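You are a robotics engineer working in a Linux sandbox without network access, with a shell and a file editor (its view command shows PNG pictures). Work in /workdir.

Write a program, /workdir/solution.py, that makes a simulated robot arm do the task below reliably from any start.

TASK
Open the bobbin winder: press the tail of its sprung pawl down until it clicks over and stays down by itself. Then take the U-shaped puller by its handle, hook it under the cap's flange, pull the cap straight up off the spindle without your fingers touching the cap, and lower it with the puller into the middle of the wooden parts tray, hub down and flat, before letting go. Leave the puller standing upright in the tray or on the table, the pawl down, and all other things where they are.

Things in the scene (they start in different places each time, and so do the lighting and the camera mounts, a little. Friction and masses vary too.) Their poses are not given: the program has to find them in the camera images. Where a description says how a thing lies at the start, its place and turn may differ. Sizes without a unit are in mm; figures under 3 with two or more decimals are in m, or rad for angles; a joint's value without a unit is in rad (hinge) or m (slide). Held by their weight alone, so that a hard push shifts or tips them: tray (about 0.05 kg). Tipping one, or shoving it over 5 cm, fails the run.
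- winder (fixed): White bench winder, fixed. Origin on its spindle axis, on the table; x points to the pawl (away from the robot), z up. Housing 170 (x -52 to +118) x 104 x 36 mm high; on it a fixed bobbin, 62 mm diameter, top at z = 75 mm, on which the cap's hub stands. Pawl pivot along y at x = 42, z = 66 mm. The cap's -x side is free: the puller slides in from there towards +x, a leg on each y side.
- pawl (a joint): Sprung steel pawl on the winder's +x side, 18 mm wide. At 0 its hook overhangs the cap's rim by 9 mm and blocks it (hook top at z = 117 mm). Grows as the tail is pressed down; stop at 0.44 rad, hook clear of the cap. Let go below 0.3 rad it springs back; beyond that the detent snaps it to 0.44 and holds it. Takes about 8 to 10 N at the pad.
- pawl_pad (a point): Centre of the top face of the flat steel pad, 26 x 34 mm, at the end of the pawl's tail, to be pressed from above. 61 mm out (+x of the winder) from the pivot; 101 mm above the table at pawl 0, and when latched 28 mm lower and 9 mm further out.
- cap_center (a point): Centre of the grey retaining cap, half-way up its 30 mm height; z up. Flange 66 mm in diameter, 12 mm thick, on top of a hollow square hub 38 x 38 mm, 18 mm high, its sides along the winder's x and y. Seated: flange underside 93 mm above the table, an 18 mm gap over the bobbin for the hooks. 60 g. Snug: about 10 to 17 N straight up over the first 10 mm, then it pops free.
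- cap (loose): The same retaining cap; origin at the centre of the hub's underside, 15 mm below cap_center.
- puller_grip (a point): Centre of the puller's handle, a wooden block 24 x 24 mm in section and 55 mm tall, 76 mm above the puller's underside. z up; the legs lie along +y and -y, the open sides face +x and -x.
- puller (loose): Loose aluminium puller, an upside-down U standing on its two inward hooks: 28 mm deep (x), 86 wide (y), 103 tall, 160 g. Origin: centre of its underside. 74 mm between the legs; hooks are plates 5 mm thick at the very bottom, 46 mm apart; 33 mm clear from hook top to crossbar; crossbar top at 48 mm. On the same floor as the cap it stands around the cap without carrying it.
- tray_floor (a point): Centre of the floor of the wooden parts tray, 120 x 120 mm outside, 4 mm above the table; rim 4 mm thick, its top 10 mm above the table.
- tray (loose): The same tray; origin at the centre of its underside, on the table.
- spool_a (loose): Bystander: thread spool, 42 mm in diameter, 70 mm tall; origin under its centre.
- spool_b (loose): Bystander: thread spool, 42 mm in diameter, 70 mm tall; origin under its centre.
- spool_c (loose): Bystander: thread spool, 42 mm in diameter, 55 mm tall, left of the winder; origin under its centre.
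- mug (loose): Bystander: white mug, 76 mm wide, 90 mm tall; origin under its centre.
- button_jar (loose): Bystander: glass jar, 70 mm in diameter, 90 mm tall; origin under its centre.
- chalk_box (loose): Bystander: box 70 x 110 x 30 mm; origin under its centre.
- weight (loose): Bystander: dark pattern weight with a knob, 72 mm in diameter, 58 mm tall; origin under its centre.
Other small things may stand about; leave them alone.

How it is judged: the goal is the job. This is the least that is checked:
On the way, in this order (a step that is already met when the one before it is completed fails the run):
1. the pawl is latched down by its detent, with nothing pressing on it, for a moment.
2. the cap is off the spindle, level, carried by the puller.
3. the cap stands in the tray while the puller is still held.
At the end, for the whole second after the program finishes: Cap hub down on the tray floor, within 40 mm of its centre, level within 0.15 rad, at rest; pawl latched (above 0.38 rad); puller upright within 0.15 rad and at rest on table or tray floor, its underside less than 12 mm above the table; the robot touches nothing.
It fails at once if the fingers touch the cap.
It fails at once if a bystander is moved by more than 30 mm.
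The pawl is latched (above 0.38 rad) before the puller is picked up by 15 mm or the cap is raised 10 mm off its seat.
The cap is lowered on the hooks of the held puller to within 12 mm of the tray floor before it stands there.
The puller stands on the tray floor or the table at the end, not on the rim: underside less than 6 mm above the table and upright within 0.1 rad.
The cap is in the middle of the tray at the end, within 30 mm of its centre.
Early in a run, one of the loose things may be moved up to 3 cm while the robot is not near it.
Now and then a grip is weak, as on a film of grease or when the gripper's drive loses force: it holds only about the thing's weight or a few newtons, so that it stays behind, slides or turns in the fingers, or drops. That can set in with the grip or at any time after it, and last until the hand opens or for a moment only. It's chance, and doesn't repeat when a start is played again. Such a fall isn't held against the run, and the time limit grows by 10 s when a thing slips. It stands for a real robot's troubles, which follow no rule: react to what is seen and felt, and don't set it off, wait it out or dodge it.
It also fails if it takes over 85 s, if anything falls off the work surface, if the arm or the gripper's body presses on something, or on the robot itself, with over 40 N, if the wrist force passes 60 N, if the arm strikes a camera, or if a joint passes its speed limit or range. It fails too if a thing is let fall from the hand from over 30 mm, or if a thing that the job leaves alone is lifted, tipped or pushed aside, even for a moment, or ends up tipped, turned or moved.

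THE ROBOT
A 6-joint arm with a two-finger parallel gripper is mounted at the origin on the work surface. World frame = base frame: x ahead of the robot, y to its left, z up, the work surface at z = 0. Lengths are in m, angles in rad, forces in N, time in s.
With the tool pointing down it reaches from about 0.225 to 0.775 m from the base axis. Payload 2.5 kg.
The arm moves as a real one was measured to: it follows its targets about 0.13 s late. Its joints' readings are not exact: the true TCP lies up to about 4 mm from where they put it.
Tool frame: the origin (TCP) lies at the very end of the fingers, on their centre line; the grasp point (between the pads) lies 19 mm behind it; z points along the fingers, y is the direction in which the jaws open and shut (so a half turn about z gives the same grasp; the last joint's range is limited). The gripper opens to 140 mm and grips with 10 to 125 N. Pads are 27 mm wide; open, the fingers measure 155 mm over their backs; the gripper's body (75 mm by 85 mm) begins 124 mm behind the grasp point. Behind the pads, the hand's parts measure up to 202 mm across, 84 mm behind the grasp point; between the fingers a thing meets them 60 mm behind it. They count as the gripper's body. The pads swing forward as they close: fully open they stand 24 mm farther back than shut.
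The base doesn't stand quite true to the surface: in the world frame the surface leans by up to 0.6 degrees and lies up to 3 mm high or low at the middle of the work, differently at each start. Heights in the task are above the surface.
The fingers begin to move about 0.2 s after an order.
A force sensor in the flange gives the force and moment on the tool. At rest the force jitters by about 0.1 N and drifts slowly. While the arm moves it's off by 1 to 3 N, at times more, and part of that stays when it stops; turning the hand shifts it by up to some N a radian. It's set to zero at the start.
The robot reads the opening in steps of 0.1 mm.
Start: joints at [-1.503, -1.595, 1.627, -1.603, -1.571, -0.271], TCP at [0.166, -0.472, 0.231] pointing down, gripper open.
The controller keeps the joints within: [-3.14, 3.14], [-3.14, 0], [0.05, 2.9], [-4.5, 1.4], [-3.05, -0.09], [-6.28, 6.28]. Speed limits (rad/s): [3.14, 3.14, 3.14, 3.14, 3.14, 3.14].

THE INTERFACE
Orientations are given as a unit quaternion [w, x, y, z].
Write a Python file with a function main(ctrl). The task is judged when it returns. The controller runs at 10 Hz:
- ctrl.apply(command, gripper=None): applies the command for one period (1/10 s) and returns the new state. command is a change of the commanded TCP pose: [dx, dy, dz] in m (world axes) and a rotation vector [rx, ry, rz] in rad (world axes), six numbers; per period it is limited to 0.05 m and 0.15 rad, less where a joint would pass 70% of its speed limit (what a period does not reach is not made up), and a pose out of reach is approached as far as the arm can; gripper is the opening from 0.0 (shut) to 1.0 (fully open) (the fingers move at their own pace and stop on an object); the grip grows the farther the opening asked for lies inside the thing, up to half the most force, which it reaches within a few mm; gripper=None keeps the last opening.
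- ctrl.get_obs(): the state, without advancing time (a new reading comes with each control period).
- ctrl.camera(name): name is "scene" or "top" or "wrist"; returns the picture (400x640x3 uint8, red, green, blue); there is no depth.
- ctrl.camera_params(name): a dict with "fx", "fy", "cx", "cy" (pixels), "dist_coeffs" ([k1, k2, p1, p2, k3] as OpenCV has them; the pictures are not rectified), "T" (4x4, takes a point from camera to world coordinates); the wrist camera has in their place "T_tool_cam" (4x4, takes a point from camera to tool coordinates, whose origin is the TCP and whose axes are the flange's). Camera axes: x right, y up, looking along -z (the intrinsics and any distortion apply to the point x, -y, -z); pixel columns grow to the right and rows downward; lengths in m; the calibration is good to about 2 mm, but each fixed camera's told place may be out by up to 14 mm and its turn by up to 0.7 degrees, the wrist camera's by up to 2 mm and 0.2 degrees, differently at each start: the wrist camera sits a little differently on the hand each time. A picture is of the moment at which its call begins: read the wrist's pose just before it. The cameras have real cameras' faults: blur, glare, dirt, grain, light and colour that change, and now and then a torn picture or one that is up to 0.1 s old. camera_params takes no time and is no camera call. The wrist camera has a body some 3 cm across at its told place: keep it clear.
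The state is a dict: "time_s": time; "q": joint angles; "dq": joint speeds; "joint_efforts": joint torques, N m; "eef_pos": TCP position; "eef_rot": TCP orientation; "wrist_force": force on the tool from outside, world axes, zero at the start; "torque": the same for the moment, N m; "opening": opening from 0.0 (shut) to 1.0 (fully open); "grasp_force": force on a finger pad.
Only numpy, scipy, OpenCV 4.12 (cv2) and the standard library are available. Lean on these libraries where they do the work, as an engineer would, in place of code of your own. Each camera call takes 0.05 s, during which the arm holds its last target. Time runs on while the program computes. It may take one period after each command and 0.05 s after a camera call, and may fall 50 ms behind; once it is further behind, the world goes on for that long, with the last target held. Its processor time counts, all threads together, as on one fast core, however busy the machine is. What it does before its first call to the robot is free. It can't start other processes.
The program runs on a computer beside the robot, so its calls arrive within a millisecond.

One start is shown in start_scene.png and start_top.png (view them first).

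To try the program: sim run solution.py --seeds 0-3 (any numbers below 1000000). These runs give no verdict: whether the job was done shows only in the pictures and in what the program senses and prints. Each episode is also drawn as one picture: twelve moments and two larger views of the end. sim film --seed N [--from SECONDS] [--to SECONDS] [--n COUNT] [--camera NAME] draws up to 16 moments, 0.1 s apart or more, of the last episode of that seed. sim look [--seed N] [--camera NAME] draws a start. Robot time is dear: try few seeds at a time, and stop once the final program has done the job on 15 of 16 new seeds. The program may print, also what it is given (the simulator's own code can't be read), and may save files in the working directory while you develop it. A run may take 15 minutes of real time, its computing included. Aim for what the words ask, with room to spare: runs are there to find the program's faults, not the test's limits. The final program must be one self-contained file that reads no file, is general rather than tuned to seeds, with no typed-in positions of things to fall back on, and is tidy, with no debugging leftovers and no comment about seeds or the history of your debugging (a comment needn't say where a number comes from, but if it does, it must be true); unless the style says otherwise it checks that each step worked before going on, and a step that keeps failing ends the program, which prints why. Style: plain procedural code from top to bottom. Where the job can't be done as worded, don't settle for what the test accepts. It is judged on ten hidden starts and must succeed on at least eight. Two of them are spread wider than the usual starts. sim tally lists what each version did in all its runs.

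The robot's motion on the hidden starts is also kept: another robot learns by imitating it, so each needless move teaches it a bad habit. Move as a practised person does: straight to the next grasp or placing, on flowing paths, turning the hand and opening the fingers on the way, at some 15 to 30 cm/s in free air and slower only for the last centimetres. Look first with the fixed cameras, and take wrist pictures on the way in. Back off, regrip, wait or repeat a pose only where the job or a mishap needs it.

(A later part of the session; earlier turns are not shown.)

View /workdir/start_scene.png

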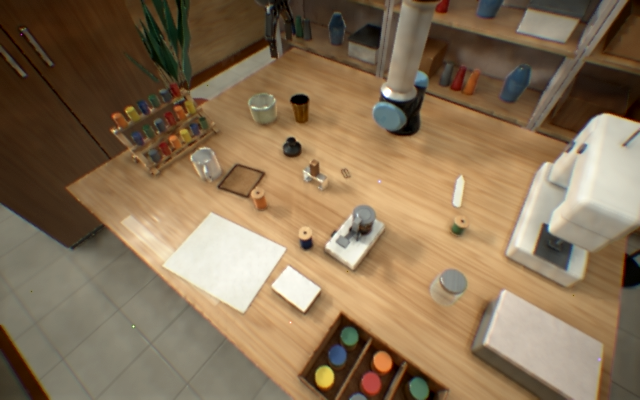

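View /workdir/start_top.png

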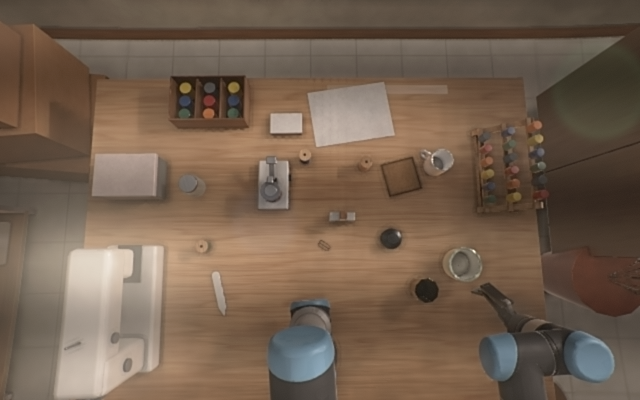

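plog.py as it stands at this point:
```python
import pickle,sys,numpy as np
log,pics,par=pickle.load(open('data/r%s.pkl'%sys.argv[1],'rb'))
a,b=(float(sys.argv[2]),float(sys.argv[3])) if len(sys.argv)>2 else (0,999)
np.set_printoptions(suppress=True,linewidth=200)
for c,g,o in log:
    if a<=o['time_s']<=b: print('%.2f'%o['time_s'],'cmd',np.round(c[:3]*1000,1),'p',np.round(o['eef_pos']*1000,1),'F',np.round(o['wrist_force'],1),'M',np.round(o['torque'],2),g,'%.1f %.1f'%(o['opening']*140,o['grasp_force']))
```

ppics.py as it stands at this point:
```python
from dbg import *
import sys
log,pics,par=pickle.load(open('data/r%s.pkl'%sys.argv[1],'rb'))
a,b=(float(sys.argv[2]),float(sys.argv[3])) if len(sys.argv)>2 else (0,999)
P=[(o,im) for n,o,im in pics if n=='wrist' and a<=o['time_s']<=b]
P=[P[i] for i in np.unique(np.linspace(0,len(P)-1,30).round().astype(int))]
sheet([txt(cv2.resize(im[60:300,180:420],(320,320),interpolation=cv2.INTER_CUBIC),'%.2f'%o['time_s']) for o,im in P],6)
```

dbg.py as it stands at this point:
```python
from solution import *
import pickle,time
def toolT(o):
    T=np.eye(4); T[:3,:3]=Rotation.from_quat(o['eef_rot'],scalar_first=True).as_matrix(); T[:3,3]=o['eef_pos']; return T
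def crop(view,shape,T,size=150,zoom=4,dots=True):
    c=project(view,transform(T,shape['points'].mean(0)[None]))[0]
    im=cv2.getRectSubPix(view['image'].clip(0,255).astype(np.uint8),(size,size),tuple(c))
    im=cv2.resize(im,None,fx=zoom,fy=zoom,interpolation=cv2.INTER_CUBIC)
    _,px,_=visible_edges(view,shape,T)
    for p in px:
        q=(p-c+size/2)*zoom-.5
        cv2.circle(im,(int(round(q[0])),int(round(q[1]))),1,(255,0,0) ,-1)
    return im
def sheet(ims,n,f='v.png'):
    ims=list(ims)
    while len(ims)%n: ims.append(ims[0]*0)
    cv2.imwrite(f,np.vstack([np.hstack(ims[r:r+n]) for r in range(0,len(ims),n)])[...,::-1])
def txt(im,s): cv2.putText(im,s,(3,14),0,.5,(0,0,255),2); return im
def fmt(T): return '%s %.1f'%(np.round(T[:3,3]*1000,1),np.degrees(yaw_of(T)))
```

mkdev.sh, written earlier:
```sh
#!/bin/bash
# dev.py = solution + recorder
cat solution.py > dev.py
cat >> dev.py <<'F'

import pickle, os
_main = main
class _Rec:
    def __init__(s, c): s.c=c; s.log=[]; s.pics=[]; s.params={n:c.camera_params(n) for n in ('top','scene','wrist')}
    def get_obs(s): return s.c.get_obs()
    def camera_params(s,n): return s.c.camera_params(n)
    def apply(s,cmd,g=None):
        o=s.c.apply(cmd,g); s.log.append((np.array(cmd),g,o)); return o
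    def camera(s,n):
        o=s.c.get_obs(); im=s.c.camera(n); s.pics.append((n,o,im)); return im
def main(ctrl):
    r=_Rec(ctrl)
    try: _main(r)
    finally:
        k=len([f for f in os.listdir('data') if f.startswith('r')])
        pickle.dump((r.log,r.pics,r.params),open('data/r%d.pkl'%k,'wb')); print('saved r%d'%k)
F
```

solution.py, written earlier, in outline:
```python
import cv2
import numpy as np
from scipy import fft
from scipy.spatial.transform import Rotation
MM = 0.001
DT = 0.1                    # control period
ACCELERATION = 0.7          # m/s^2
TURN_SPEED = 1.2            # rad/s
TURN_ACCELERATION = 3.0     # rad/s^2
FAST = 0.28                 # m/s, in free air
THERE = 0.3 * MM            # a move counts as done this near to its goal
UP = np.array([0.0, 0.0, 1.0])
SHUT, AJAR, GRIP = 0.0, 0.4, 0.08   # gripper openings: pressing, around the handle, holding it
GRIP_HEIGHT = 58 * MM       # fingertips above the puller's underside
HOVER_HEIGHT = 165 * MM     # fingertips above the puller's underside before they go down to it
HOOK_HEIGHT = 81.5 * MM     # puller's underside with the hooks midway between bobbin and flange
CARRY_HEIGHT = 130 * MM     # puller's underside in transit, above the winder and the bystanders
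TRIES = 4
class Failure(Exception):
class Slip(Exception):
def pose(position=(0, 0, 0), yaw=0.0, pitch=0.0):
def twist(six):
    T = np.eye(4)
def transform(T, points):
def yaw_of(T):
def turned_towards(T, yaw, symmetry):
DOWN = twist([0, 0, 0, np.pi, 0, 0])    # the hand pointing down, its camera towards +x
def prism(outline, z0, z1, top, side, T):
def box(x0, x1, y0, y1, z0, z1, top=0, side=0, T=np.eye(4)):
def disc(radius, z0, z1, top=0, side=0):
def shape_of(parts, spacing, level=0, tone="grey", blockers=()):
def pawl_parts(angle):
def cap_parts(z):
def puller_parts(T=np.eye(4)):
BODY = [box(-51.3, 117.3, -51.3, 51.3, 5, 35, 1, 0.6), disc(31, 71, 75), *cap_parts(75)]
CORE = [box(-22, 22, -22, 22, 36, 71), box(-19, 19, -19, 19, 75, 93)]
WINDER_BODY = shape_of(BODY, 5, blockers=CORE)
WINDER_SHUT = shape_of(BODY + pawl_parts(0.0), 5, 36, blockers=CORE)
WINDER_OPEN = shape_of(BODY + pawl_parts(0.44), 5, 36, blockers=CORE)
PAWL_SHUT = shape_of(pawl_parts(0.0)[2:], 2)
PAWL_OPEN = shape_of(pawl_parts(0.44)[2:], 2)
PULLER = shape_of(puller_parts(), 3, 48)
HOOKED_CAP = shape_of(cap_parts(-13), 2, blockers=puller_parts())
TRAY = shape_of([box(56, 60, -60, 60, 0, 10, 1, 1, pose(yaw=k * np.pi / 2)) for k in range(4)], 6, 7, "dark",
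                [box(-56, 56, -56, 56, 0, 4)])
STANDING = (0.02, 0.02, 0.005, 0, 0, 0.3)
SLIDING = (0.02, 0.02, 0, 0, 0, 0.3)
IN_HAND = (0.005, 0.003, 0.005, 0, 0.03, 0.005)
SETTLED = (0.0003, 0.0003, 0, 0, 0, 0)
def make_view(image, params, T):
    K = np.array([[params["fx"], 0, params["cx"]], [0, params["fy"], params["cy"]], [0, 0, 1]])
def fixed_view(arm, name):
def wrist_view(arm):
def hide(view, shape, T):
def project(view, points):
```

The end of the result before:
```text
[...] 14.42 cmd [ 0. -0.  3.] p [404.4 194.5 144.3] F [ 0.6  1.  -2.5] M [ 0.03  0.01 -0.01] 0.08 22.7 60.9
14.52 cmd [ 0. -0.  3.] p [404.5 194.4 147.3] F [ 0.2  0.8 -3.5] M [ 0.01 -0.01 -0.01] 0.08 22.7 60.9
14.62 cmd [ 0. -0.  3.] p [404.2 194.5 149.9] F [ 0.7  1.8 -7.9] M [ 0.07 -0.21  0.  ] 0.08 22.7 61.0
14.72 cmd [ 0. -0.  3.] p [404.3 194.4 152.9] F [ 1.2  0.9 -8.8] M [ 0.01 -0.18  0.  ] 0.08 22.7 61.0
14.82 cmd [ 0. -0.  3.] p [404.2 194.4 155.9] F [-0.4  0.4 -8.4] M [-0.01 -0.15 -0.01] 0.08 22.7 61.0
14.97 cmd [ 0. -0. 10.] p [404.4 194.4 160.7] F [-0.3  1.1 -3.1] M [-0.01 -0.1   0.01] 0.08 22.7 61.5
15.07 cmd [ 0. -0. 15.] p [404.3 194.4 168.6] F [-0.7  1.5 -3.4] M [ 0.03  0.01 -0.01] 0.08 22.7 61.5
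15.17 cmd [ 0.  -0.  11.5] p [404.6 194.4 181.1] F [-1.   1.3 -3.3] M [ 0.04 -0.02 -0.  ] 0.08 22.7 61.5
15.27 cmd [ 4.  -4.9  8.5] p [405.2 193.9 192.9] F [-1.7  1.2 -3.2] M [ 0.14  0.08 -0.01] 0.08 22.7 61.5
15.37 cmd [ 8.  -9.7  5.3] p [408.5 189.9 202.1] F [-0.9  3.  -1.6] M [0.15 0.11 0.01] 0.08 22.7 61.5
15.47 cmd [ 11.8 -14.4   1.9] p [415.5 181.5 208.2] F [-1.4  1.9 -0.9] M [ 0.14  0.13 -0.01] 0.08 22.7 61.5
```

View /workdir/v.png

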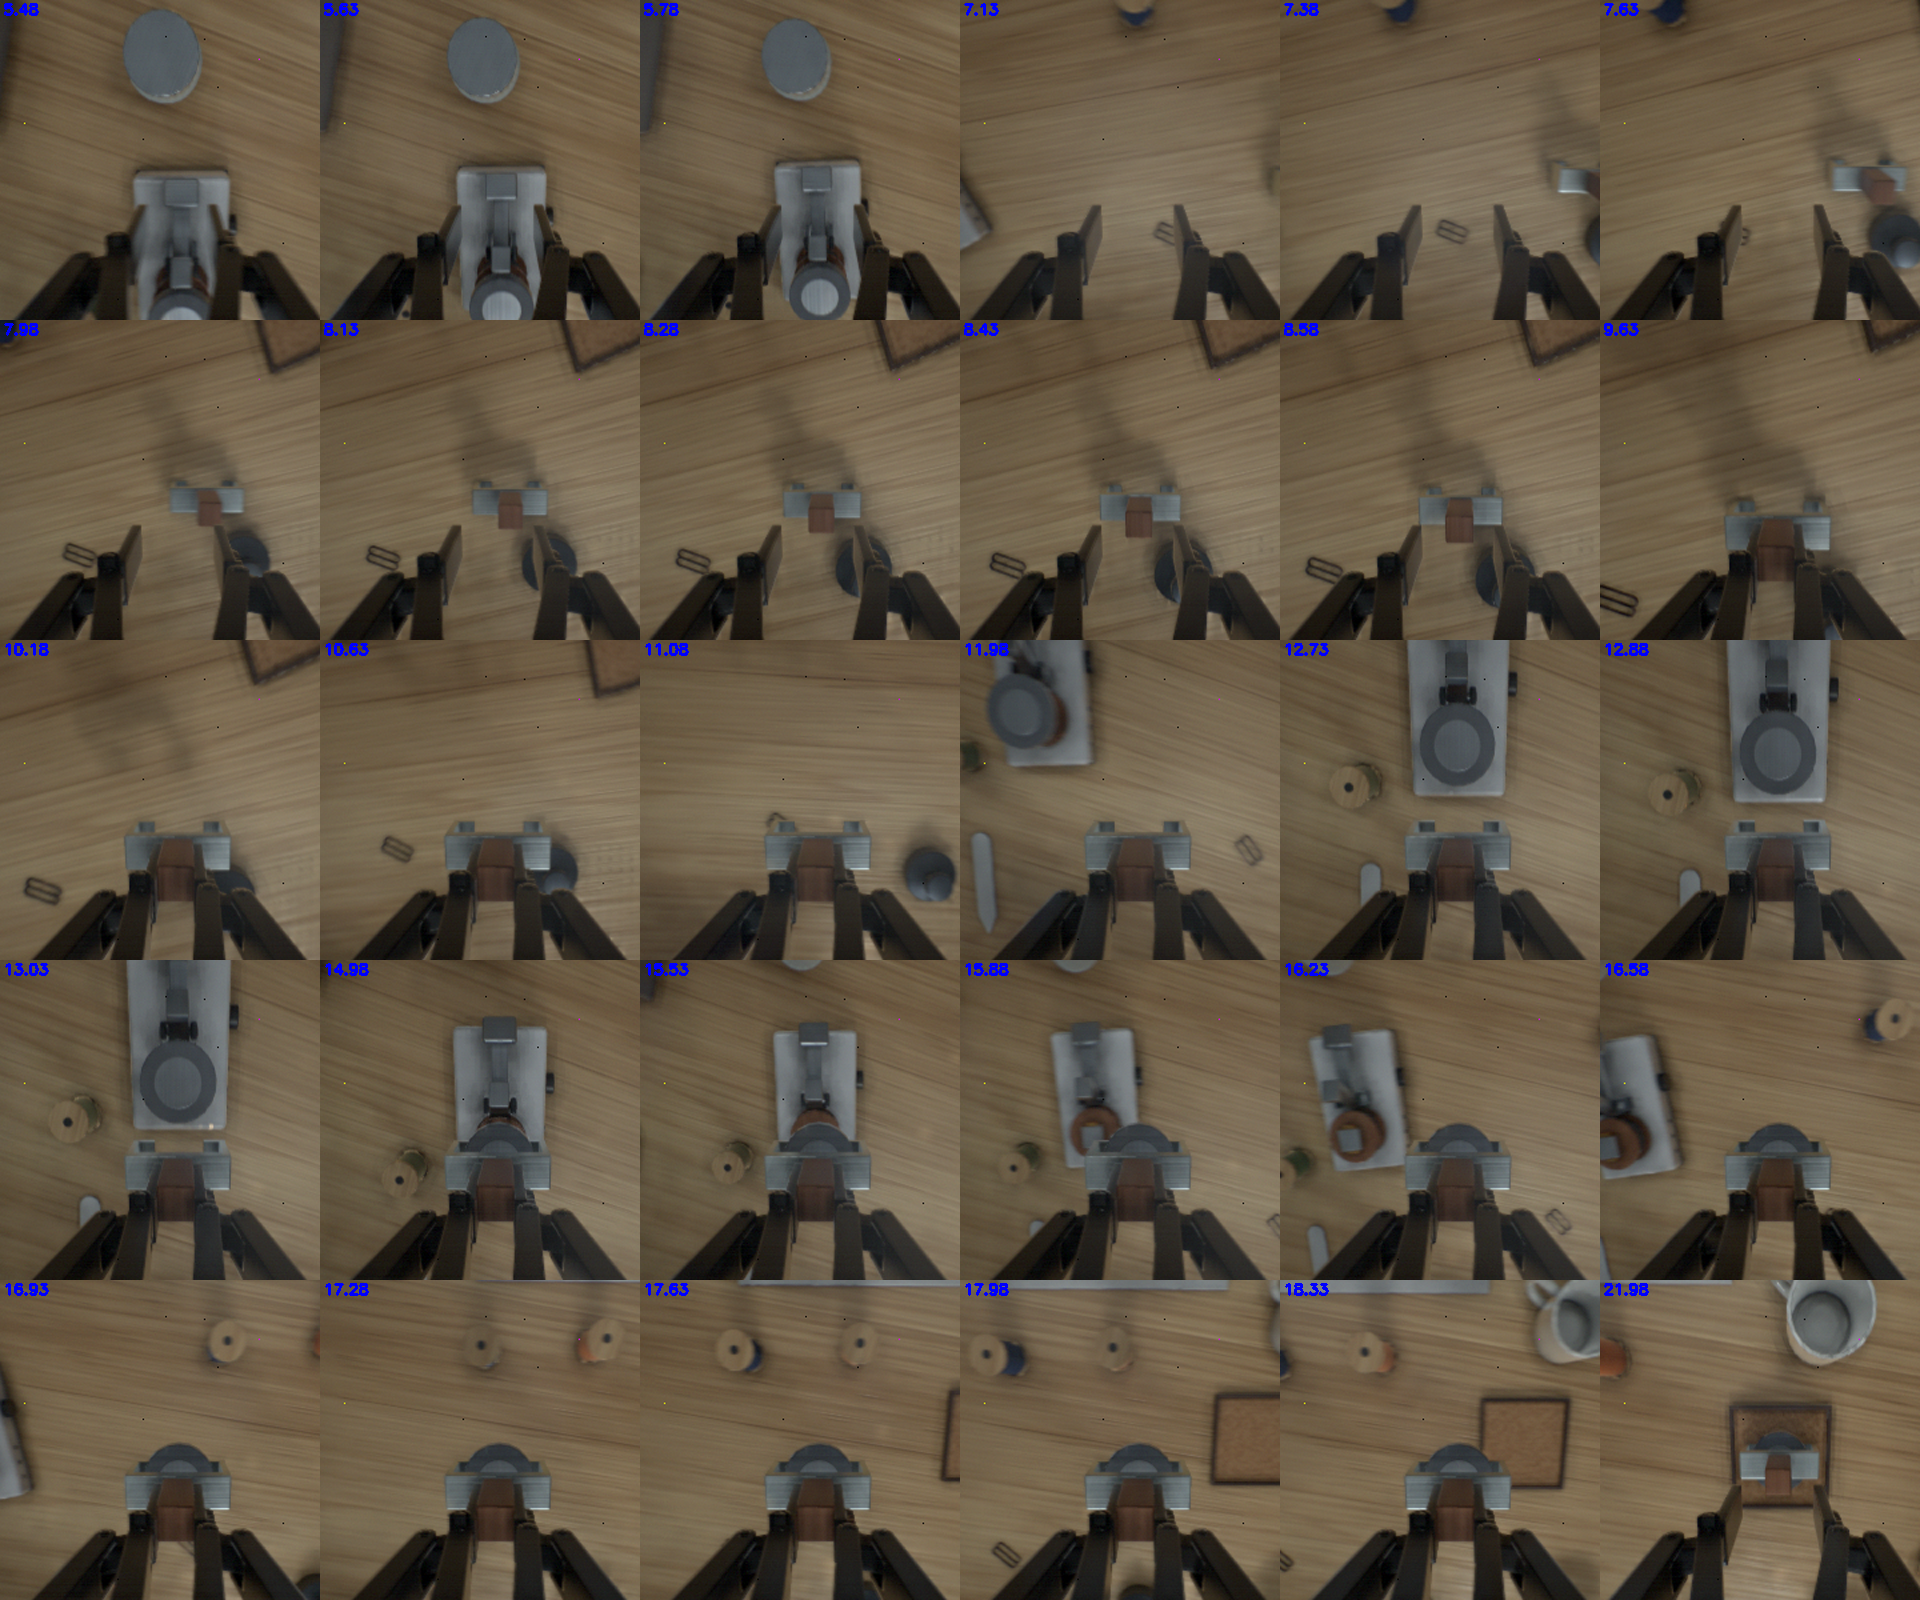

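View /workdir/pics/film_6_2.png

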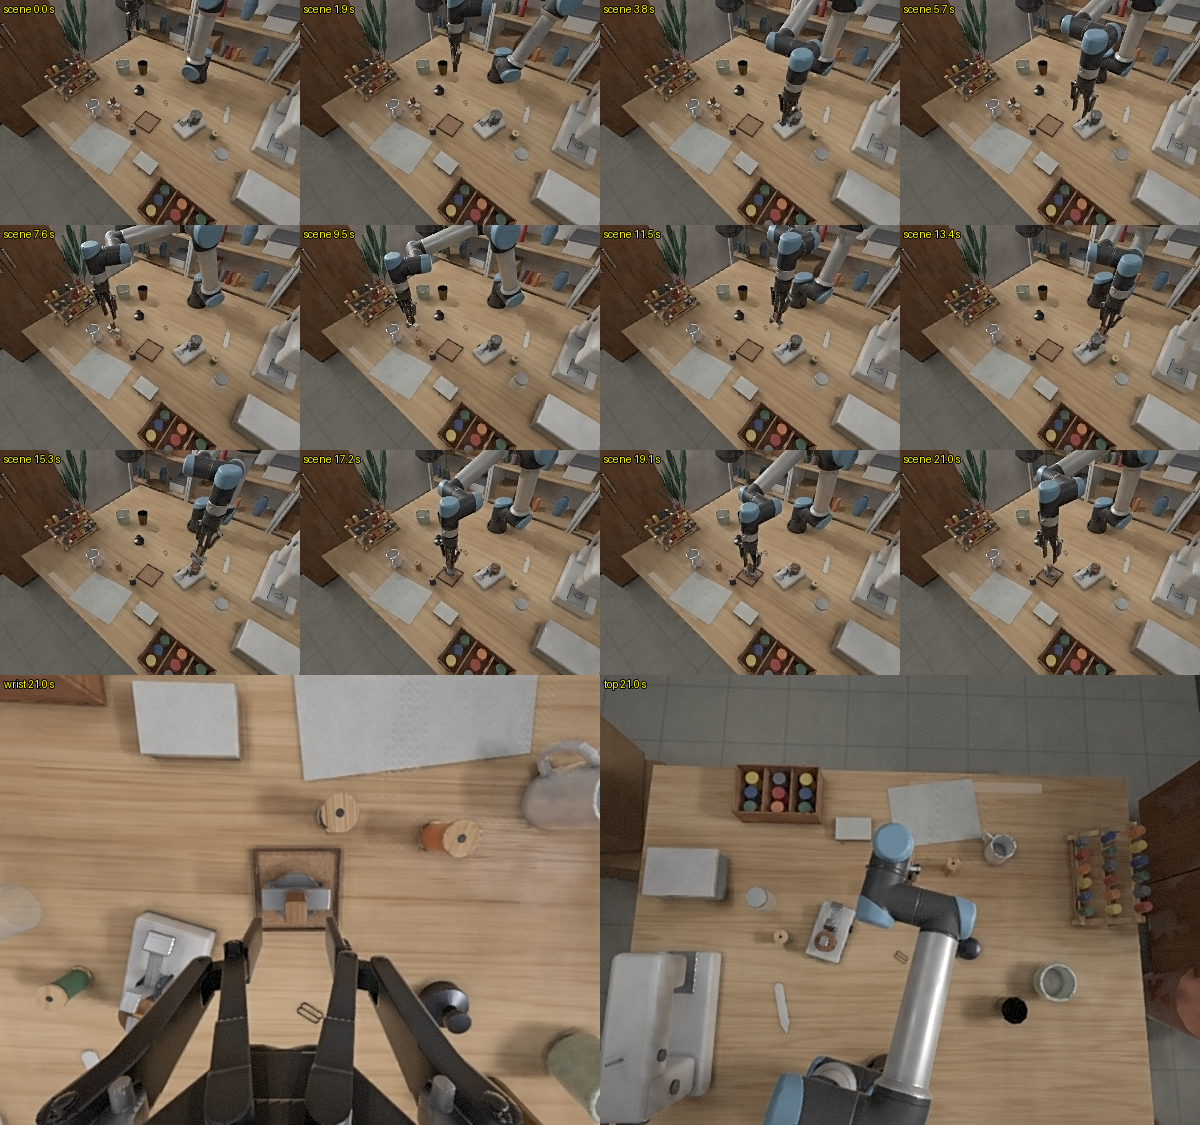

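```bash
cd /workdir; sed -i 's/k=len(\[f for f in os.listdir(.data.) if f.startswith(.r.)\])/k=len([f for f in os.listdir("data") if f.startswith("r")])/' mkdev.sh; ./mkdev.sh; sim run dev.py --seeds 3-8 > o1.txt; grep -v "sight\|cap \[\|pull " o1.txt
```

```text
seed 3: ran (20.22 s, 0.47 s of it while the program computed)
  peaks (forces smoothed over 0.04 s; joint_speed as a share of its limit): {'wrist_N': 13.6, 'joint_speed': 0.24}
  printed:
    survey winder [480.6 123.    0. ] 4.0 1.63
    survey puller [421.2 -88.6   0. ] 11.1 1.27
    survey tray [ 565.3 -359.4    0. ] -3.3 1.55
       pawl 0.57 0.09
       pawl 0.65 0.2
       pawl 0.61 0.19
       grip [ 0.5  0.1 58.9] 0.57
       hand 9.325 [0.  0.1 0.4] [ 0.  -0.7  0. ] 0.52
       hand 9.475 [0.  0.1 0.2] [ 0.  -0.8  0. ] 0.58
       hand 9.925 [ 0.3 -0.   0.6] [-0.  -0.9  0. ] 0.62
       hand 10.875 [-0.1  0.1  0. ] [-0.  -0.5  0. ] 0.57
       hand 11.025 [-0.1  0.1  0.1] [ 0.  -0.5  0. ] 0.56
       hand 11.175 [-0.1  0.1  0.1] [ 0.  -0.6  0. ] 0.55
       hand 13.125 [ 0.2 -0.1  0.1] [ 0.  -0.8  0. ] 0.47
       hand 13.775 [ 0.1 -0.1  0.6] [ 0.  -0.6  0. ] 0.49
       hand 14.125 [-0.2 -0.2 -0.6] [ 0.  -0.6  0. ] 0.5
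       hand 14.475 [-0.  -0.2 -0.3] [ 0.  -0.7  0. ] 0.51
       hand 14.825 [-0.  -0.1 -0.1] [ 0.  -0.6  0. ] 0.5
       hand 15.175 [ 0.  -0.1 -0.1] [ 0.  -0.8  0. ] 0.52
       hand 15.525 [-0.  -0.1 -0.2] [ 0.  -0.8  0. ] 0.54
       touch -0.2
    saved r3
seed 4: ran (21.64 s, 0.24 s of it while the program computed)
  peaks (forces smoothed over 0.04 s; joint_speed as a share of its limit): {'wrist_N': 15.28, 'joint_speed': 0.35}
  printed:
    survey winder [557.7 235.1   0. ] -17.4 1.51
    survey puller [ 484.5 -293.9    0. ] 43.4 1.24
    survey tray [ 430.4 -118.3    0. ] 13.3 1.47
       pawl 0.45 0.07
       pawl 0.62 0.2
       pawl 0.51 0.2
       grip [ 0.5  0.4 56.1] 0.59
       hand 10.2417 [-0.4 -0.1 -0.1] [-0.   0.1 -0. ] 0.55
       hand 10.3917 [-0.6 -0.   0.1] [ 0.   0.4 -0. ] 0.58
       hand 10.8417 [-0.4 -0.2  0.4] [0.  0.3 0. ] 0.59
       hand 11.2917 [-0.3 -0.2  0. ] [ 0. -0.  0.] 0.64
       hand 11.7417 [-0.6 -0.3 -0.5] [ 0. -0.  0.] 0.6
       hand 12.1917 [-0.9 -0.4 -1.4] [ 0.  -0.3  0. ] 0.61
       hand 13.1417 [-1.2 -0.2 -1.9] [ 0.  -0.3  0. ] 0.51
       hand 13.2917 [-0.9 -0.2 -1.6] [ 0.  -0.5  0. ] 0.51
       hand 13.4417 [-0.8 -0.3 -1.6] [ 0.  -0.5  0. ] 0.51
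       hand 15.3917 [-0.9 -0.4 -1.7] [ 0.  -0.6 -0. ] 0.56
       hand 16.0417 [-0.8 -0.5 -1.6] [ 0.  -0.5  0. ] 0.54
       hand 16.3917 [-0.7 -0.5 -1.2] [-0.  -0.5  0. ] 0.59
       hand 16.7417 [-0.7 -0.5 -0.9] [-0.  -0.1  0. ] 0.61
       hand 17.0917 [-0.4 -0.3 -0.2] [ 0.  -0.1  0. ] 0.58
       hand 17.4417 [-0.2 -0.1  0.6] [ 0. -0.  0.] 0.56
       touch 3.4
    saved r4
seed 5: ran (22.07 s, 0.27 s of it while the program computed)
  peaks (forces smoothed over 0.04 s; joint_speed as a share of its limit): {'wrist_N': 9.82, 'joint_speed': 0.25}
  printed:
    survey winder [547.6 118.8   0. ] -9.1 1.58
    survey puller [ 486.6 -361.5    0. ] 19.0 1.13
    survey tray [ 562.1 -224.4    0. ] 4.4 1.67
       pawl 0.58 0.18
       pawl 0.51 0.23
       pawl 0.56 0.24
       grip [-0.2 -0.3 56.8] 0.49
       hand 10.0167 [ 0.1 -0.4 -0.5] [-0.  -0.8 -0. ] 0.51
       hand 10.4667 [ 0.7 -0.7 -1. ] [-0.  -1.4 -0. ] 0.61
       hand 10.9167 [ 1.2 -1.   0.8] [-0.  -1.4 -0. ] 0.65
       hand 11.3667 [ 1.2 -1.2  1.5] [ 0.  -1.2 -0. ] 0.64
       hand 11.8167 [ 0.8 -1.2  1.4] [-0.  -0.8  0. ] 0.62
       hand 12.7667 [ 0.6 -1.   1.7] [-0.  -0.4 -0. ] 0.64
       hand 12.9167 [ 0.5 -1.1  1.5] [-0.  -0.4 -0. ] 0.63
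       hand 13.0667 [ 0.5 -1.   1.5] [-0.  -0.3 -0. ] 0.58
       hand 15.0167 [ 1.2 -1.1 -0.1] [ 0.  -0.2 -0. ] 0.62
       hand 15.4667 [ 1.2 -1.1  0.1] [ 0.  -0.2 -0. ] 0.62
       hand 15.8167 [ 1.1 -1.1 -0.2] [ 0.  -0.2 -0. ] 0.6
       hand 16.1667 [ 1.1 -1.1 -0.5] [ 0.  -0.2 -0. ] 0.6
       hand 16.5167 [ 1.  -1.1 -0.7] [ 0.  -0.3 -0. ] 0.6
       hand 16.8667 [ 1.  -1.  -0.9] [ 0.  -0.3 -0. ] 0.62
       touch -6.7
    saved r6
seed 6: ran (12.15 s, 0.35 s of it while the program computed)
  peaks (forces smoothed over 0.04 s; joint_speed as a share of its limit): {'wrist_N': 7.11, 'joint_speed': 0.24}
  printed:
    survey winder [466.2 207.3   0. ] -3.7 1.55
    survey puller [ 597.2 -184.3    0. ] 5.6 1.42
    survey tray [ 420.6 -281.     0. ] -14.6 1.35
       pawl 0.47 0.17
       pawl 0.5 0.2
       pawl 0.54 0.22
       grip [ 0.1  0.9 55.9] 0.5
    Stopped: the puller left the fingers
    saved r5
seed 7: ran (22.07 s, 0.12 s of it while the program computed)
  peaks (forces smoothed over 0.04 s; joint_speed as a share of its limit): {'wrist_N': 16.71, 'joint_speed': 0.25}
  printed:
    survey winder [437.9 196.3   0. ] -9.9 1.62
    survey puller [ 395.3 -336.6    0. ] -14.5 1.27
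    survey tray [ 606.3 -123.8    0. ] -5.7 1.57
       pawl 0.51 0.12
       pawl 0.61 0.21
       pawl 0.64 0.22
       grip [-0.1 -0.4 57.2] 0.54
       hand 9.8167 [-0.2 -0.2 -0.7] [0.  0.1 0. ] 0.47
       hand 10.2667 [-0.1 -0.1 -0.1] [0.  0.2 0. ] 0.5
       hand 10.7167 [ 0.2 -0.1  1. ] [-0.   0.2  0. ] 0.54
       hand 11.1667 [ 0.2 -0.   1.2] [-0.  -0.1  0. ] 0.51
       hand 11.6167 [ 0.2 -0.   1.4] [ 0.  -0.1  0. ] 0.48
       hand 12.0667 [0.3 0.  1.4] [-0.  -0.5 -0. ] 0.42
       hand 12.7167 [1.  0.2 0.9] [-0.  -1.4 -0. ] 0.41
       hand 12.8667 [0.9 0.1 0.6] [ 0.  -1.4 -0. ] 0.44
       hand 13.0167 [1.  0.1 0.6] [ 0.  -1.5 -0. ] 0.46
       hand 14.9667 [-0.  -0.2 -0.5] [ 0.  -0.4 -0. ] 0.48
       hand 15.6167 [-0.1 -0.3  0. ] [-0.  -0.2 -0. ] 0.41
       hand 15.9667 [ 0.3 -0.3  0.3] [ 0.  -0.6 -0. ] 0.47
       hand 16.3167 [ 0.6 -0.1  1.6] [ 0.  -0.5 -0. ] 0.49
       hand 16.6667 [ 1.  -0.1  1.9] [ 0.  -0.9 -0. ] 0.5
    saved r7
seed 8: ran (19.9 s, 0.1 s of it while the program computed)
  peaks (forces smoothed over 0.04 s; joint_speed as a share of its limit): {'wrist_N': 17.44, 'joint_speed': 0.24}
  printed:
    survey winder [511.1 137.5   0. ] 10.9 1.64
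    survey puller [ 490.2 -116.3    0. ] 26.7 1.49
    survey tray [ 434.9 -287.3    0. ] -9.5 1.61
       pawl 0.48 0.17
       pawl 0.58 0.19
       pawl 0.46 0.2
       grip [-0.8 -0.1 58.1] 0.64
       hand 9.15 [ 0.2 -0.   0. ] [-0.   0.2 -0. ] 0.57
       hand 9.5 [ 0.2 -0.1  0.3] [-0.   0.4 -0. ] 0.59
       hand 9.95 [0.6 0.  0.6] [-0.  -0.1 -0. ] 0.56
       hand 10.8 [0.3 0.2 0.5] [-0.  -0.2  0. ] 0.43
       hand 10.95 [0.3 0.2 0.4] [-0.  -0.2  0. ] 0.43
       hand 11.1 [0.2 0.1 0.4] [-0.  -0.1  0. ] 0.4
       hand 13.05 [-0.3 -0.3 -1.5] [-0.   0.3  0. ] 0.55
       hand 13.7 [ 0.2 -0.1 -0.3] [-0.  -0.2  0. ] 0.52
       hand 14.05 [ 0.2 -0.1 -0.3] [ 0.  -0.2  0. ] 0.52
       hand 14.4 [0.1 0.  0. ] [-0.   0.1  0. ] 0.53
       hand 14.75 [ 0.   0.  -0.2] [-0.   0.3  0. ] 0.53
       hand 15.1 [ 0.  -0.  -0.2] [-0.   0.3 -0. ] 0.57
       touch -0.4
    saved r8
seed 3 drawn, picture: /workdir/pics/film_12_3.png
seed 4 drawn, picture: /workdir/pics/film_12_4.png
seed 5 drawn, picture: /workdir/pics/film_12_5.png
seed 6 drawn, picture: /workdir/pics/film_12_6.png
seed 7 drawn, picture: /workdir/pics/film_12_7.png
seed 8 drawn, picture: /workdir/pics/film_12_8.png
6 run
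```

```bash
cd /workdir; python3 plog.py 5 8.4 11;  python3 ppics.py 5 8 30; python3 plog.py 7 18 21.5; grep -A200 "seed 7" o1.txt | grep "tray\|cap" | head -24; grep "^seed\|pull " o1.txt | tr '\n' ' '
```

View /workdir/v.png

```text
8.40 cmd [  0.   0. -12.] p [ 580.1 -189.7   88.3] F [-4.7 -0.6  0.4] M [-0.05  0.14 -0.11] 0.4 56.0 0.0
8.50 cmd [  0.    0.  -10.8] p [ 580.1 -189.7   76.6] F [-4.6 -0.7  0.5] M [-0.04  0.14 -0.12] 0.4 56.0 0.0
8.60 cmd [ 0.  0. -5.] p [ 579.9 -189.6   66.1] F [-5.1 -0.6  0.1] M [-0.04  0.15 -0.11] 0.4 56.0 0.0
8.70 cmd [0. 0. 0.] p [ 579.8 -189.6   59.8] F [-4.2 -0.9  0.8] M [-0.04  0.13 -0.1 ] 0.08 56.0 0.0
8.80 cmd [0. 0. 0.] p [ 579.9 -189.6   57.9] F [-4.6 -1.   0.3] M [-0.04  0.15 -0.11] 0.08 56.0 0.0
8.90 cmd [0. 0. 0.] p [ 579.9 -189.7   57.5] F [-4.6 -1.6  0.9] M [-0.06  0.15 -0.12] 0.08 33.6 0.0
9.00 cmd [0. 0. 0.] p [ 580.1 -189.7   57.7] F [-4.1 -0.4  3.2] M [ 0.01  0.02 -0.14] 0.08 22.8 61.3
9.10 cmd [0. 0. 0.] p [ 580.2 -189.8   57.7] F [-4.2 -0.6  3.3] M [ 0.05  0.07 -0.13] 0.08 22.8 61.3
9.25 cmd [-0.  0.  7.] p [ 579.8 -189.6   58.2] F [-4.6 -1.4 -1.6] M [-0.03  0.16 -0.11] 0.08 23.7 15.4
9.35 cmd [-0.   0.1 14. ] p [ 579.7 -189.5   63.7] F [-3.6 -1.1 -3. ] M [-0.04  0.13 -0.11] 0.08 23.7 11.8
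9.45 cmd [-0.   0.1 21. ] p [ 579.7 -189.4   75.9] F [-4.9 -1.2 -2.5] M [-0.06  0.13 -0.11] 0.08 23.7 8.5
9.55 cmd [-0.   0.2 28. ] p [ 579.9 -189.4   95. ] F [-4.  -0.4 -2. ] M [-0.06  0.11 -0.09] 0.08 23.4 10.8
9.65 cmd [-0.   0.2 22.8] p [ 580.2 -189.4  119.7] F [-3.5 -0.5 -0.6] M [-0.01  0.11 -0.09] 0.08 11.7 0.0
9.75 cmd [-0.   0.1 15.8] p [ 580.4 -189.4  142.9] F [-4.4 -2.3  0.6] M [-0.03  0.1  -0.07] 0.08 11.2 0.0
9.90 cmd [-0.   0.1  8.8] p [ 580.2 -189.1  164. ] F [-4.6  0.2  0. ] M [-0.    0.14 -0.12] 0.08 11.2 0.0
10.05 cmd [-0.   0.   1.8] p [ 580.  -188.9  173.6] F [-4.3 -0.   0.7] M [-0.    0.13 -0.14] 0.08 11.2 0.0
10.20 cmd [0. 0. 0.] p [ 579.9 -188.8  176.3] F [-4.4 -1.4  0.6] M [-0.04  0.15 -0.1 ] 0.08 11.2 0.0
10.35 cmd [0. 0. 0.] p [ 579.8 -188.8  176.6] F [-4.7 -1.1 -0. ] M [-0.03  0.13 -0.12] 0.08 11.2 0.0
10.50 cmd [0. 0. 0.] p [ 579.8 -188.8  176.7] F [-4.5 -1.4  0.3] M [-0.04  0.14 -0.1 ] 0.08 11.2 0.0
10.65 cmd [0. 0. 0.] p [ 579.8 -188.8  176.7] F [-4.5 -1.4  0.1] M [-0.03  0.15 -0.13] 0.08 11.2 0.0
10.80 cmd [0. 0. 0.] p [ 579.8 -188.8  176.7] F [-4.8 -1.3  0.3] M [-0.04  0.14 -0.11] 0.08 11.2 0.0
18.02 cmd [ 0.  0. -4.] p [ 631.9 -110.3   83.9] F [-1.4  0.9 -0.2] M [0.04 0.01 0.03] 0.08 22.8 61.6
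18.12 cmd [ 0.  0. -4.] p [ 632.  -110.3   79.6] F [-2.   1.1 -1.8] M [0.05 0.03 0.01] 0.08 22.8 61.6
18.22 cmd [ 0.   0.  -1.2] p [ 632.  -110.3   75.9] F [-2.3  0.  -1.3] M [0.04 0.05 0.03] 0.08 22.8 61.6
18.32 cmd [ 0.  0. -1.] p [ 632.  -110.3   73.8] F [-1.9  1.  -1. ] M [0.05 0.04 0.02] 0.08 22.8 61.6
18.42 cmd [ 0.  0. -1.] p [ 632.  -110.4   72.7] F [-2.1  0.6 -0.6] M [0.05 0.03 0.01] 0.08 22.8 61.6
18.52 cmd [ 0.  0. -1.] p [ 632.  -110.4   71.6] F [-1.8  1.1 -1.2] M [0.04 0.05 0.04] 0.08 22.8 61.6
18.62 cmd [ 0.  0. -1.] p [ 632.  -110.4   70.6] F [-2.   0.5 -1. ] M [0.03 0.03 0.03] 0.08 22.8 61.6
18.72 cmd [ 0.  0. -1.] p [ 632.  -110.4   69.6] F [-2.1  0.9 -0.7] M [0.05 0.03 0.03] 0.08 22.8 61.6
18.82 cmd [ 0.  0. -1.] p [ 632.1 -110.4   68.6] F [-1.5  1.  -0.4] M [0.04 0.04 0.03] 0.08 22.8 61.6
18.92 cmd [ 0.  0. -1.] p [ 632.1 -110.3   67.6] F [-2.3  0.9 -0.6] M [0.03 0.04 0.02] 0.08 22.8 61.6
19.02 cmd [ 0.  0. -1.] p [ 632.  -110.4   66.6] F [-1.9  0.7 -2.1] M [0.01 0.03 0.02] 0.08 22.8 61.6
19.12 cmd [ 0.  0. -1.] p [ 632.  -110.4   65.6] F [-1.2  0.2 -1.8] M [0.02 0.03 0.  ] 0.08 22.8 61.6
19.22 cmd [ 0.  0. -1.] p [ 632.1 -110.3   64.6] F [-0.9  0.4 -1.8] M [0.04 0.02 0.03] 0.08 22.8 61.6
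19.32 cmd [ 0.  0. -1.] p [ 632.  -110.4   63.6] F [-1.3  0.9 -1.5] M [0.05 0.01 0.02] 0.08 22.8 61.6
19.42 cmd [ 0.  0. -1.] p [ 632.  -110.4   62.6] F [-1.9  1.  -1.3] M [0.03 0.04 0.01] 0.08 22.8 61.6
19.52 cmd [ 0.  0. -1.] p [ 632.2 -110.5   62.1] F [-4.5  1.   8.9] M [0.34 1.   0.11] 0.08 22.8 62.8
19.62 cmd [0. 0. 0.] p [ 632.5 -110.6   61.9] F [-6.2  1.2 15.3] M [0.65 1.46 0.14] 0.4 22.8 63.3
19.72 cmd [0. 0. 0.] p [ 632.7 -110.7   62. ] F [-6.4  1.4 16.5] M [0.72 1.54 0.17] 0.4 22.8 63.4
19.82 cmd [0. 0. 0.] p [ 632.2 -110.4   60.7] F [-2.   1.2 -0.3] M [0.04 0.05 0.02] 0.4 45.1 0.0
19.92 cmd [0. 0. 0.] p [ 632.1 -110.4   60.5] F [-1.9  1.2 -0.2] M [0.05 0.05 0.04] 0.4 56.0 0.0
20.02 cmd [0. 0. 0.] p [ 632.1 -110.4   60.5] F [-1.9  1.1  0. ] M [0.03 0.04 0.03] 0.4 56.0 0.0
20.12 cmd [0. 0. 7.] p [ 632.  -110.3   61.3] F [-2.2  2.  -0.6] M [0.04 0.04 0.03] 0.4 56.0 0.0
20.22 cmd [ 0.  0. 14.] p [ 631.9 -110.3   66.9] F [-0.9  3.1 -1.4] M [0.04 0.04 0.03] 0.4 56.0 0.0
20.32 cmd [ 0.  0. 20.] p [ 632.  -110.3   78.9] F [-3.1  1.7 -1.5] M [0.01 0.06 0.02] 0.4 56.0 0.0
20.42 cmd [ 0.  0. 20.] p [ 632.2 -110.4   96.6] F [-2.5  2.4 -0.8] M [0.03 0.06 0.02] 0.4 56.0 0.0
20.52 cmd [ 0.   0.  15.4] p [ 632.5 -110.5  115.6] F [-2.4  0.3 -0.1] M [0.03 0.05 0.02] 0.4 56.0 0.0
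20.62 cmd [0.  0.  9.8] p [ 632.5 -110.6  131.7] F [-1.5 -0.3 -0.5] M [0.02 0.04 0.02] 0.4 56.0 0.0
20.72 cmd [0.  0.  3.7] p [ 632.5 -110.5  142.9] F [-2.7  0.5  0.4] M [0.04 0.05 0.02] 0.4 56.0 0.0
    survey tray [ 606.3 -123.8    0. ] -5.7 1.57
       sight tray [ 632.4 -114.9    2.2] -6.7 0.87 0.3
       sight tray [ 629.5 -114.9    8.5] -6.8 0.91 0.31
       sight tray [ 627.4 -114.1    8.8] -8.7 0.88 0.31
       cap [-2.1 -1.3  0. ] 0.38
       sight tray [ 631.  -105.3    7.6] -5.8 0.71 0.4
       cap [-2.4 -1.5  0. ] 0.42
       sight tray [ 631.2 -110.     8.3] -6.0 0.85 0.42
       cap [-2.5 -1.2  0. ] 0.41
       sight tray [ 632.1 -110.8    5.5] -6.1 0.87 0.38
       cap [-2.4 -1.3  0. ] 0.44
       sight tray [ 632.4 -110.1    8.9] -6.6 0.89 0.35
    survey tray [ 434.9 -287.3    0. ] -9.5 1.61
       sight tray [ 438.7 -278.9    0. ] -9.0 0.4 0.14
       sight tray [ 4.386e+02 -2.805e+02  1.000e-01] -8.7 0.3 0.31
       sight tray [ 4.383e+02 -2.810e+02 -4.000e-01] -8.8 0.34 0.49
       sight tray [ 4.386e+02 -2.802e+02 -3.000e-01] -9.0 0.38 0.6
       cap [-0.6 -0.7  0. ] 0.4
       sight tray [ 437.9 -278.7    0.8] -8.8 0.72 0.43
       cap [-0.9 -0.7  0. ] 0.42
       sight tray [ 438.4 -278.2    1.1] -8.6 0.83 0.51
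       cap [-0.8 -0.6  0. ] 0.46
       sight tray [ 438.6 -277.6    2. ] -8.8 0.88 0.54
       cap [-0.9 -0.8  0. ] 0.44
seed 3: ran (20.22 s, 0.47 s of it while the program computed)        pull 0.2 0.2        pull 2.2 0.8        pull 5.1 0.2        pull 7.7 6.0        pull 10.6 7.1        pull 13.6 5.8 seed 4: ran (21.64 s, 0.24 s of it while the program computed)        pull 0.1 0.1        pull 2.2 1.0        pull 5.0 0.1        pull 7.9 6.9        pull 10.5 6.5        pull 13.4 6.1 seed 5: ran (22.07 s, 0.27 s of it while the program computed)        pull 0.2 0.1        pull 2.2 -0.3        pull 5.1 -0.0        pull 7.9 2.2        pull 10.5 5.7        pull 13.5 6.0 seed 6: ran (12.15 s, 0.35 s of it while the program computed) seed 7: ran (22.07 s, 0.12 s of it while the program computed)        pull 0.3 1.8        pull 2.3 1.1        pull 5.1 1.5        pull 7.7 7.7        pull 10.6 6.8        pull 13.6 5.9 seed 8: ran (19.9 s, 0.1 s of it while the program computed)        pull 0.1 1.1        pull 2.2 1.9        pull 5.0 1.2        pull 7.9 7.7        pull 10.6 7.8        pull 13.5 8.1 seed 3 drawn, picture: /workdir/pics/film_12_3.png seed 4 drawn, picture: /workdir/pics/film_12_4.png seed 5 drawn, picture: /workdir/pics/film_12_5.png seed 6 drawn, picture: /workdir/pics/film_12_6.png seed 7 drawn, picture: /workdir/pics/film_12_7.png seed 8 drawn, picture: /workdir/pics/film_12_8.png
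```

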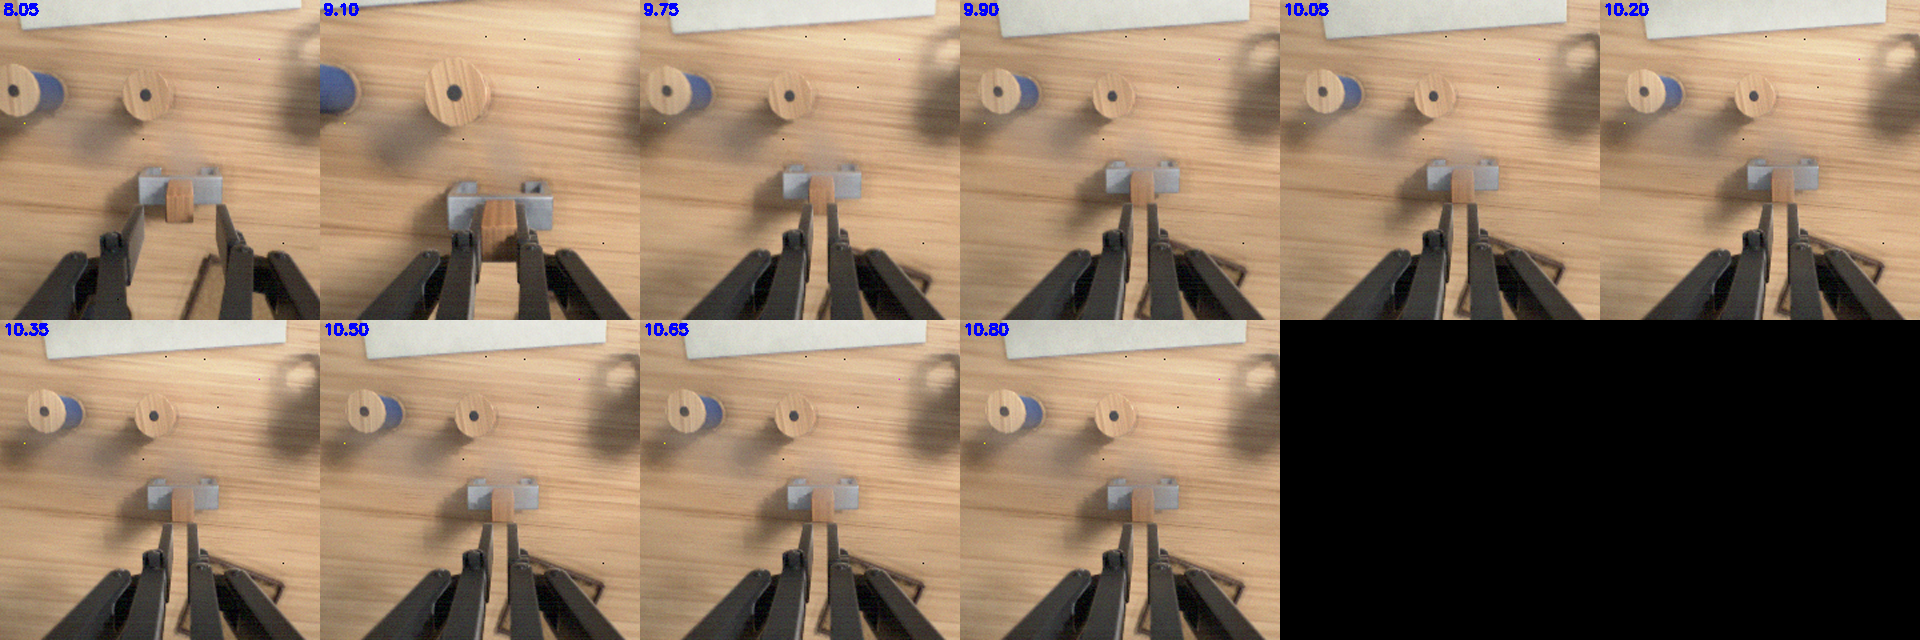

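```bash
cd /workdir; cat > t4.py <<'E'
from dbg import *
import solution as S
class C:
    def __init__(s,par,im): s.par=par; s.im=im
    def camera_params(s,n): return s.par[n]
    def camera(s,n): return s.im
def wv(par,o,im): return wrist_view(dict(ctrl=C(par,im),state=o))
if __name__=='__main__':
  for r in (0,1,2,3,4,6,7,8):
    log,pics,par=pickle.load(open('data/r%d.pkl'%r,'rb'))
    O=[o for c,g,o in log]
    held=[o for o in O if o['grasp_force']>40]
    zg=held[0]['eef_pos'][2]; zt=held[-1]['eef_pos'][2]
    print(r,'tray-grasp-4: %.1f'%((zt-zg)*1000-4),'dist %.2f'%np.linalg.norm(held[0]['eef_pos']-held[-1]['eef_pos']))
    out=[]
    for n,o,im in pics:
        if n=='wrist' and o['grasp_force']>40:
            v=wv(par,o,im); T,q=fit(v,PULLER,v['hand']@DOWN@pose((0,0,-.057)),IN_HAND)
            Cp,qc=fit(v,HOOKED_CAP,T,(.004,.003,0,0,0,0),(2,1.5,1))
            wrong=max(fit(v,PULLER,T@pose((0,0,-d*MM)),IN_HAND,(2,1.5,1))[1] for d in (18,24,30,36,42))
            out.append('%.1f:%.2f/%.2f/%.2f'%(o['time_s'],qc,q,wrong))
    print('   ',' '.join(out))
E
python3 t4.py
```

```text
0 tray-grasp-4: -0.6 dist 0.17
    8.5:0.06/0.52/0.16 9.2:0.04/0.37/0.20 9.6:0.02/0.39/0.23 9.9:0.04/0.40/0.21 10.3:0.05/0.44/0.24 10.6:0.03/0.25/0.13 11.0:0.03/0.29/0.12 11.7:0.07/0.29/0.19 11.9:0.13/0.32/0.18 12.0:0.15/0.36/0.20 12.2:0.11/0.36/0.19 14.8:0.13/0.46/0.23 15.2:0.11/0.42/0.19 15.5:0.04/0.29/0.13 15.9:0.03/0.38/0.18 16.2:0.03/0.44/0.19 16.6:0.06/0.52/0.22
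1 tray-grasp-4: 1.8 dist 0.27
    9.0:0.10/0.54/0.26 9.6:0.05/0.52/0.19 10.0:0.04/0.57/0.26 10.5:0.04/0.59/0.27 10.9:0.06/0.57/0.33 11.4:0.01/0.38/0.18 11.8:0.02/0.34/0.15 12.6:0.06/0.38/0.16 12.7:0.08/0.38/0.16 12.9:0.13/0.35/0.13 14.8:0.26/0.33/0.18 15.5:0.22/0.31/0.15 15.8:0.31/0.34/0.16 16.2:0.30/0.34/0.19
2 tray-grasp-4: -1.1 dist 0.24
    9.6:0.08/0.41/0.16 10.2:0.05/0.49/0.27 10.6:0.04/0.53/0.23 11.1:0.08/0.49/0.22 11.5:0.06/0.54/0.13 12.0:0.05/0.56/0.28 12.7:0.10/0.53/0.27 12.9:0.16/0.50/0.30 13.0:0.19/0.52/0.29 15.0:0.57/0.44/0.22 15.5:0.58/0.47/0.22 15.9:0.34/0.39/0.20 16.2:0.40/0.41/0.20 16.6:0.53/0.45/0.22 16.9:0.54/0.45/0.20 17.3:0.51/0.46/0.21 17.6:0.52/0.49/0.23 18.0:0.51/0.49/0.23 18.3:0.50/0.48/0.18
3 tray-grasp-4: 1.2 dist 0.32
    8.8:0.09/0.57/0.28 9.3:0.09/0.52/0.18 9.5:0.06/0.58/0.23 9.9:0.09/0.61/0.30 10.9:0.13/0.55/0.27 11.0:0.11/0.55/0.24 11.2:0.18/0.52/0.29 13.1:0.50/0.46/0.19 13.8:0.39/0.48/0.22 14.1:0.45/0.47/0.21 14.5:0.42/0.50/0.19 14.8:0.44/0.50/0.21 15.2:0.47/0.51/0.23 15.5:0.47/0.54/0.26
4 tray-grasp-4: -0.1 dist 0.17
    9.7:0.08/0.60/0.26 10.2:0.07/0.55/0.36 10.4:0.08/0.57/0.37 10.8:0.08/0.61/0.32 11.3:0.07/0.64/0.36 11.7:0.10/0.60/0.34 12.2:0.05/0.61/0.22 13.1:0.08/0.51/0.20 13.3:0.16/0.51/0.27 13.4:0.17/0.51/0.29 15.4:0.59/0.55/0.25 16.0:0.49/0.54/0.26 16.4:0.52/0.59/0.25 16.7:0.45/0.61/0.28 17.1:0.48/0.59/0.33 17.4:0.47/0.56/0.32
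6 tray-grasp-4: 3.8 dist 0.17
    9.5:0.23/0.49/0.29 10.0:0.12/0.52/0.28 10.5:0.13/0.62/0.44 10.9:0.13/0.65/0.42 11.4:0.06/0.65/0.44 11.8:0.08/0.62/0.39 12.8:0.09/0.63/0.39 12.9:0.15/0.62/0.36 13.1:0.16/0.58/0.32 15.0:0.46/0.62/0.34 15.5:0.55/0.62/0.27 15.8:0.47/0.59/0.28 16.2:0.49/0.60/0.29 16.5:0.39/0.60/0.33 16.9:0.35/0.62/0.39
7 tray-grasp-4: 2.9 dist 0.33
    9.3:0.08/0.54/0.21 9.8:0.04/0.47/0.25 10.3:0.07/0.50/0.27 10.7:0.04/0.55/0.32 11.2:0.07/0.51/0.28 11.6:0.03/0.49/0.25 12.1:0.04/0.41/0.25 12.7:0.11/0.40/0.21 12.9:0.14/0.44/0.25 13.0:0.19/0.46/0.27 15.0:0.48/0.48/0.20 15.6:0.30/0.41/0.23 16.0:0.44/0.47/0.23 16.3:0.40/0.49/0.21 16.7:0.35/0.50/0.22
8 tray-grasp-4: 0.4 dist 0.19
    8.6:0.12/0.65/0.21 9.2:0.05/0.57/0.28 9.5:0.04/0.60/0.31 9.9:0.05/0.55/0.31 10.8:0.05/0.44/0.26 10.9:0.12/0.43/0.24 11.1:0.13/0.40/0.26 13.1:0.48/0.55/0.27 13.7:0.39/0.52/0.27 14.1:0.42/0.51/0.26 14.4:0.46/0.51/0.31 14.8:0.46/0.52/0.33 15.1:0.45/0.56/0.38
```

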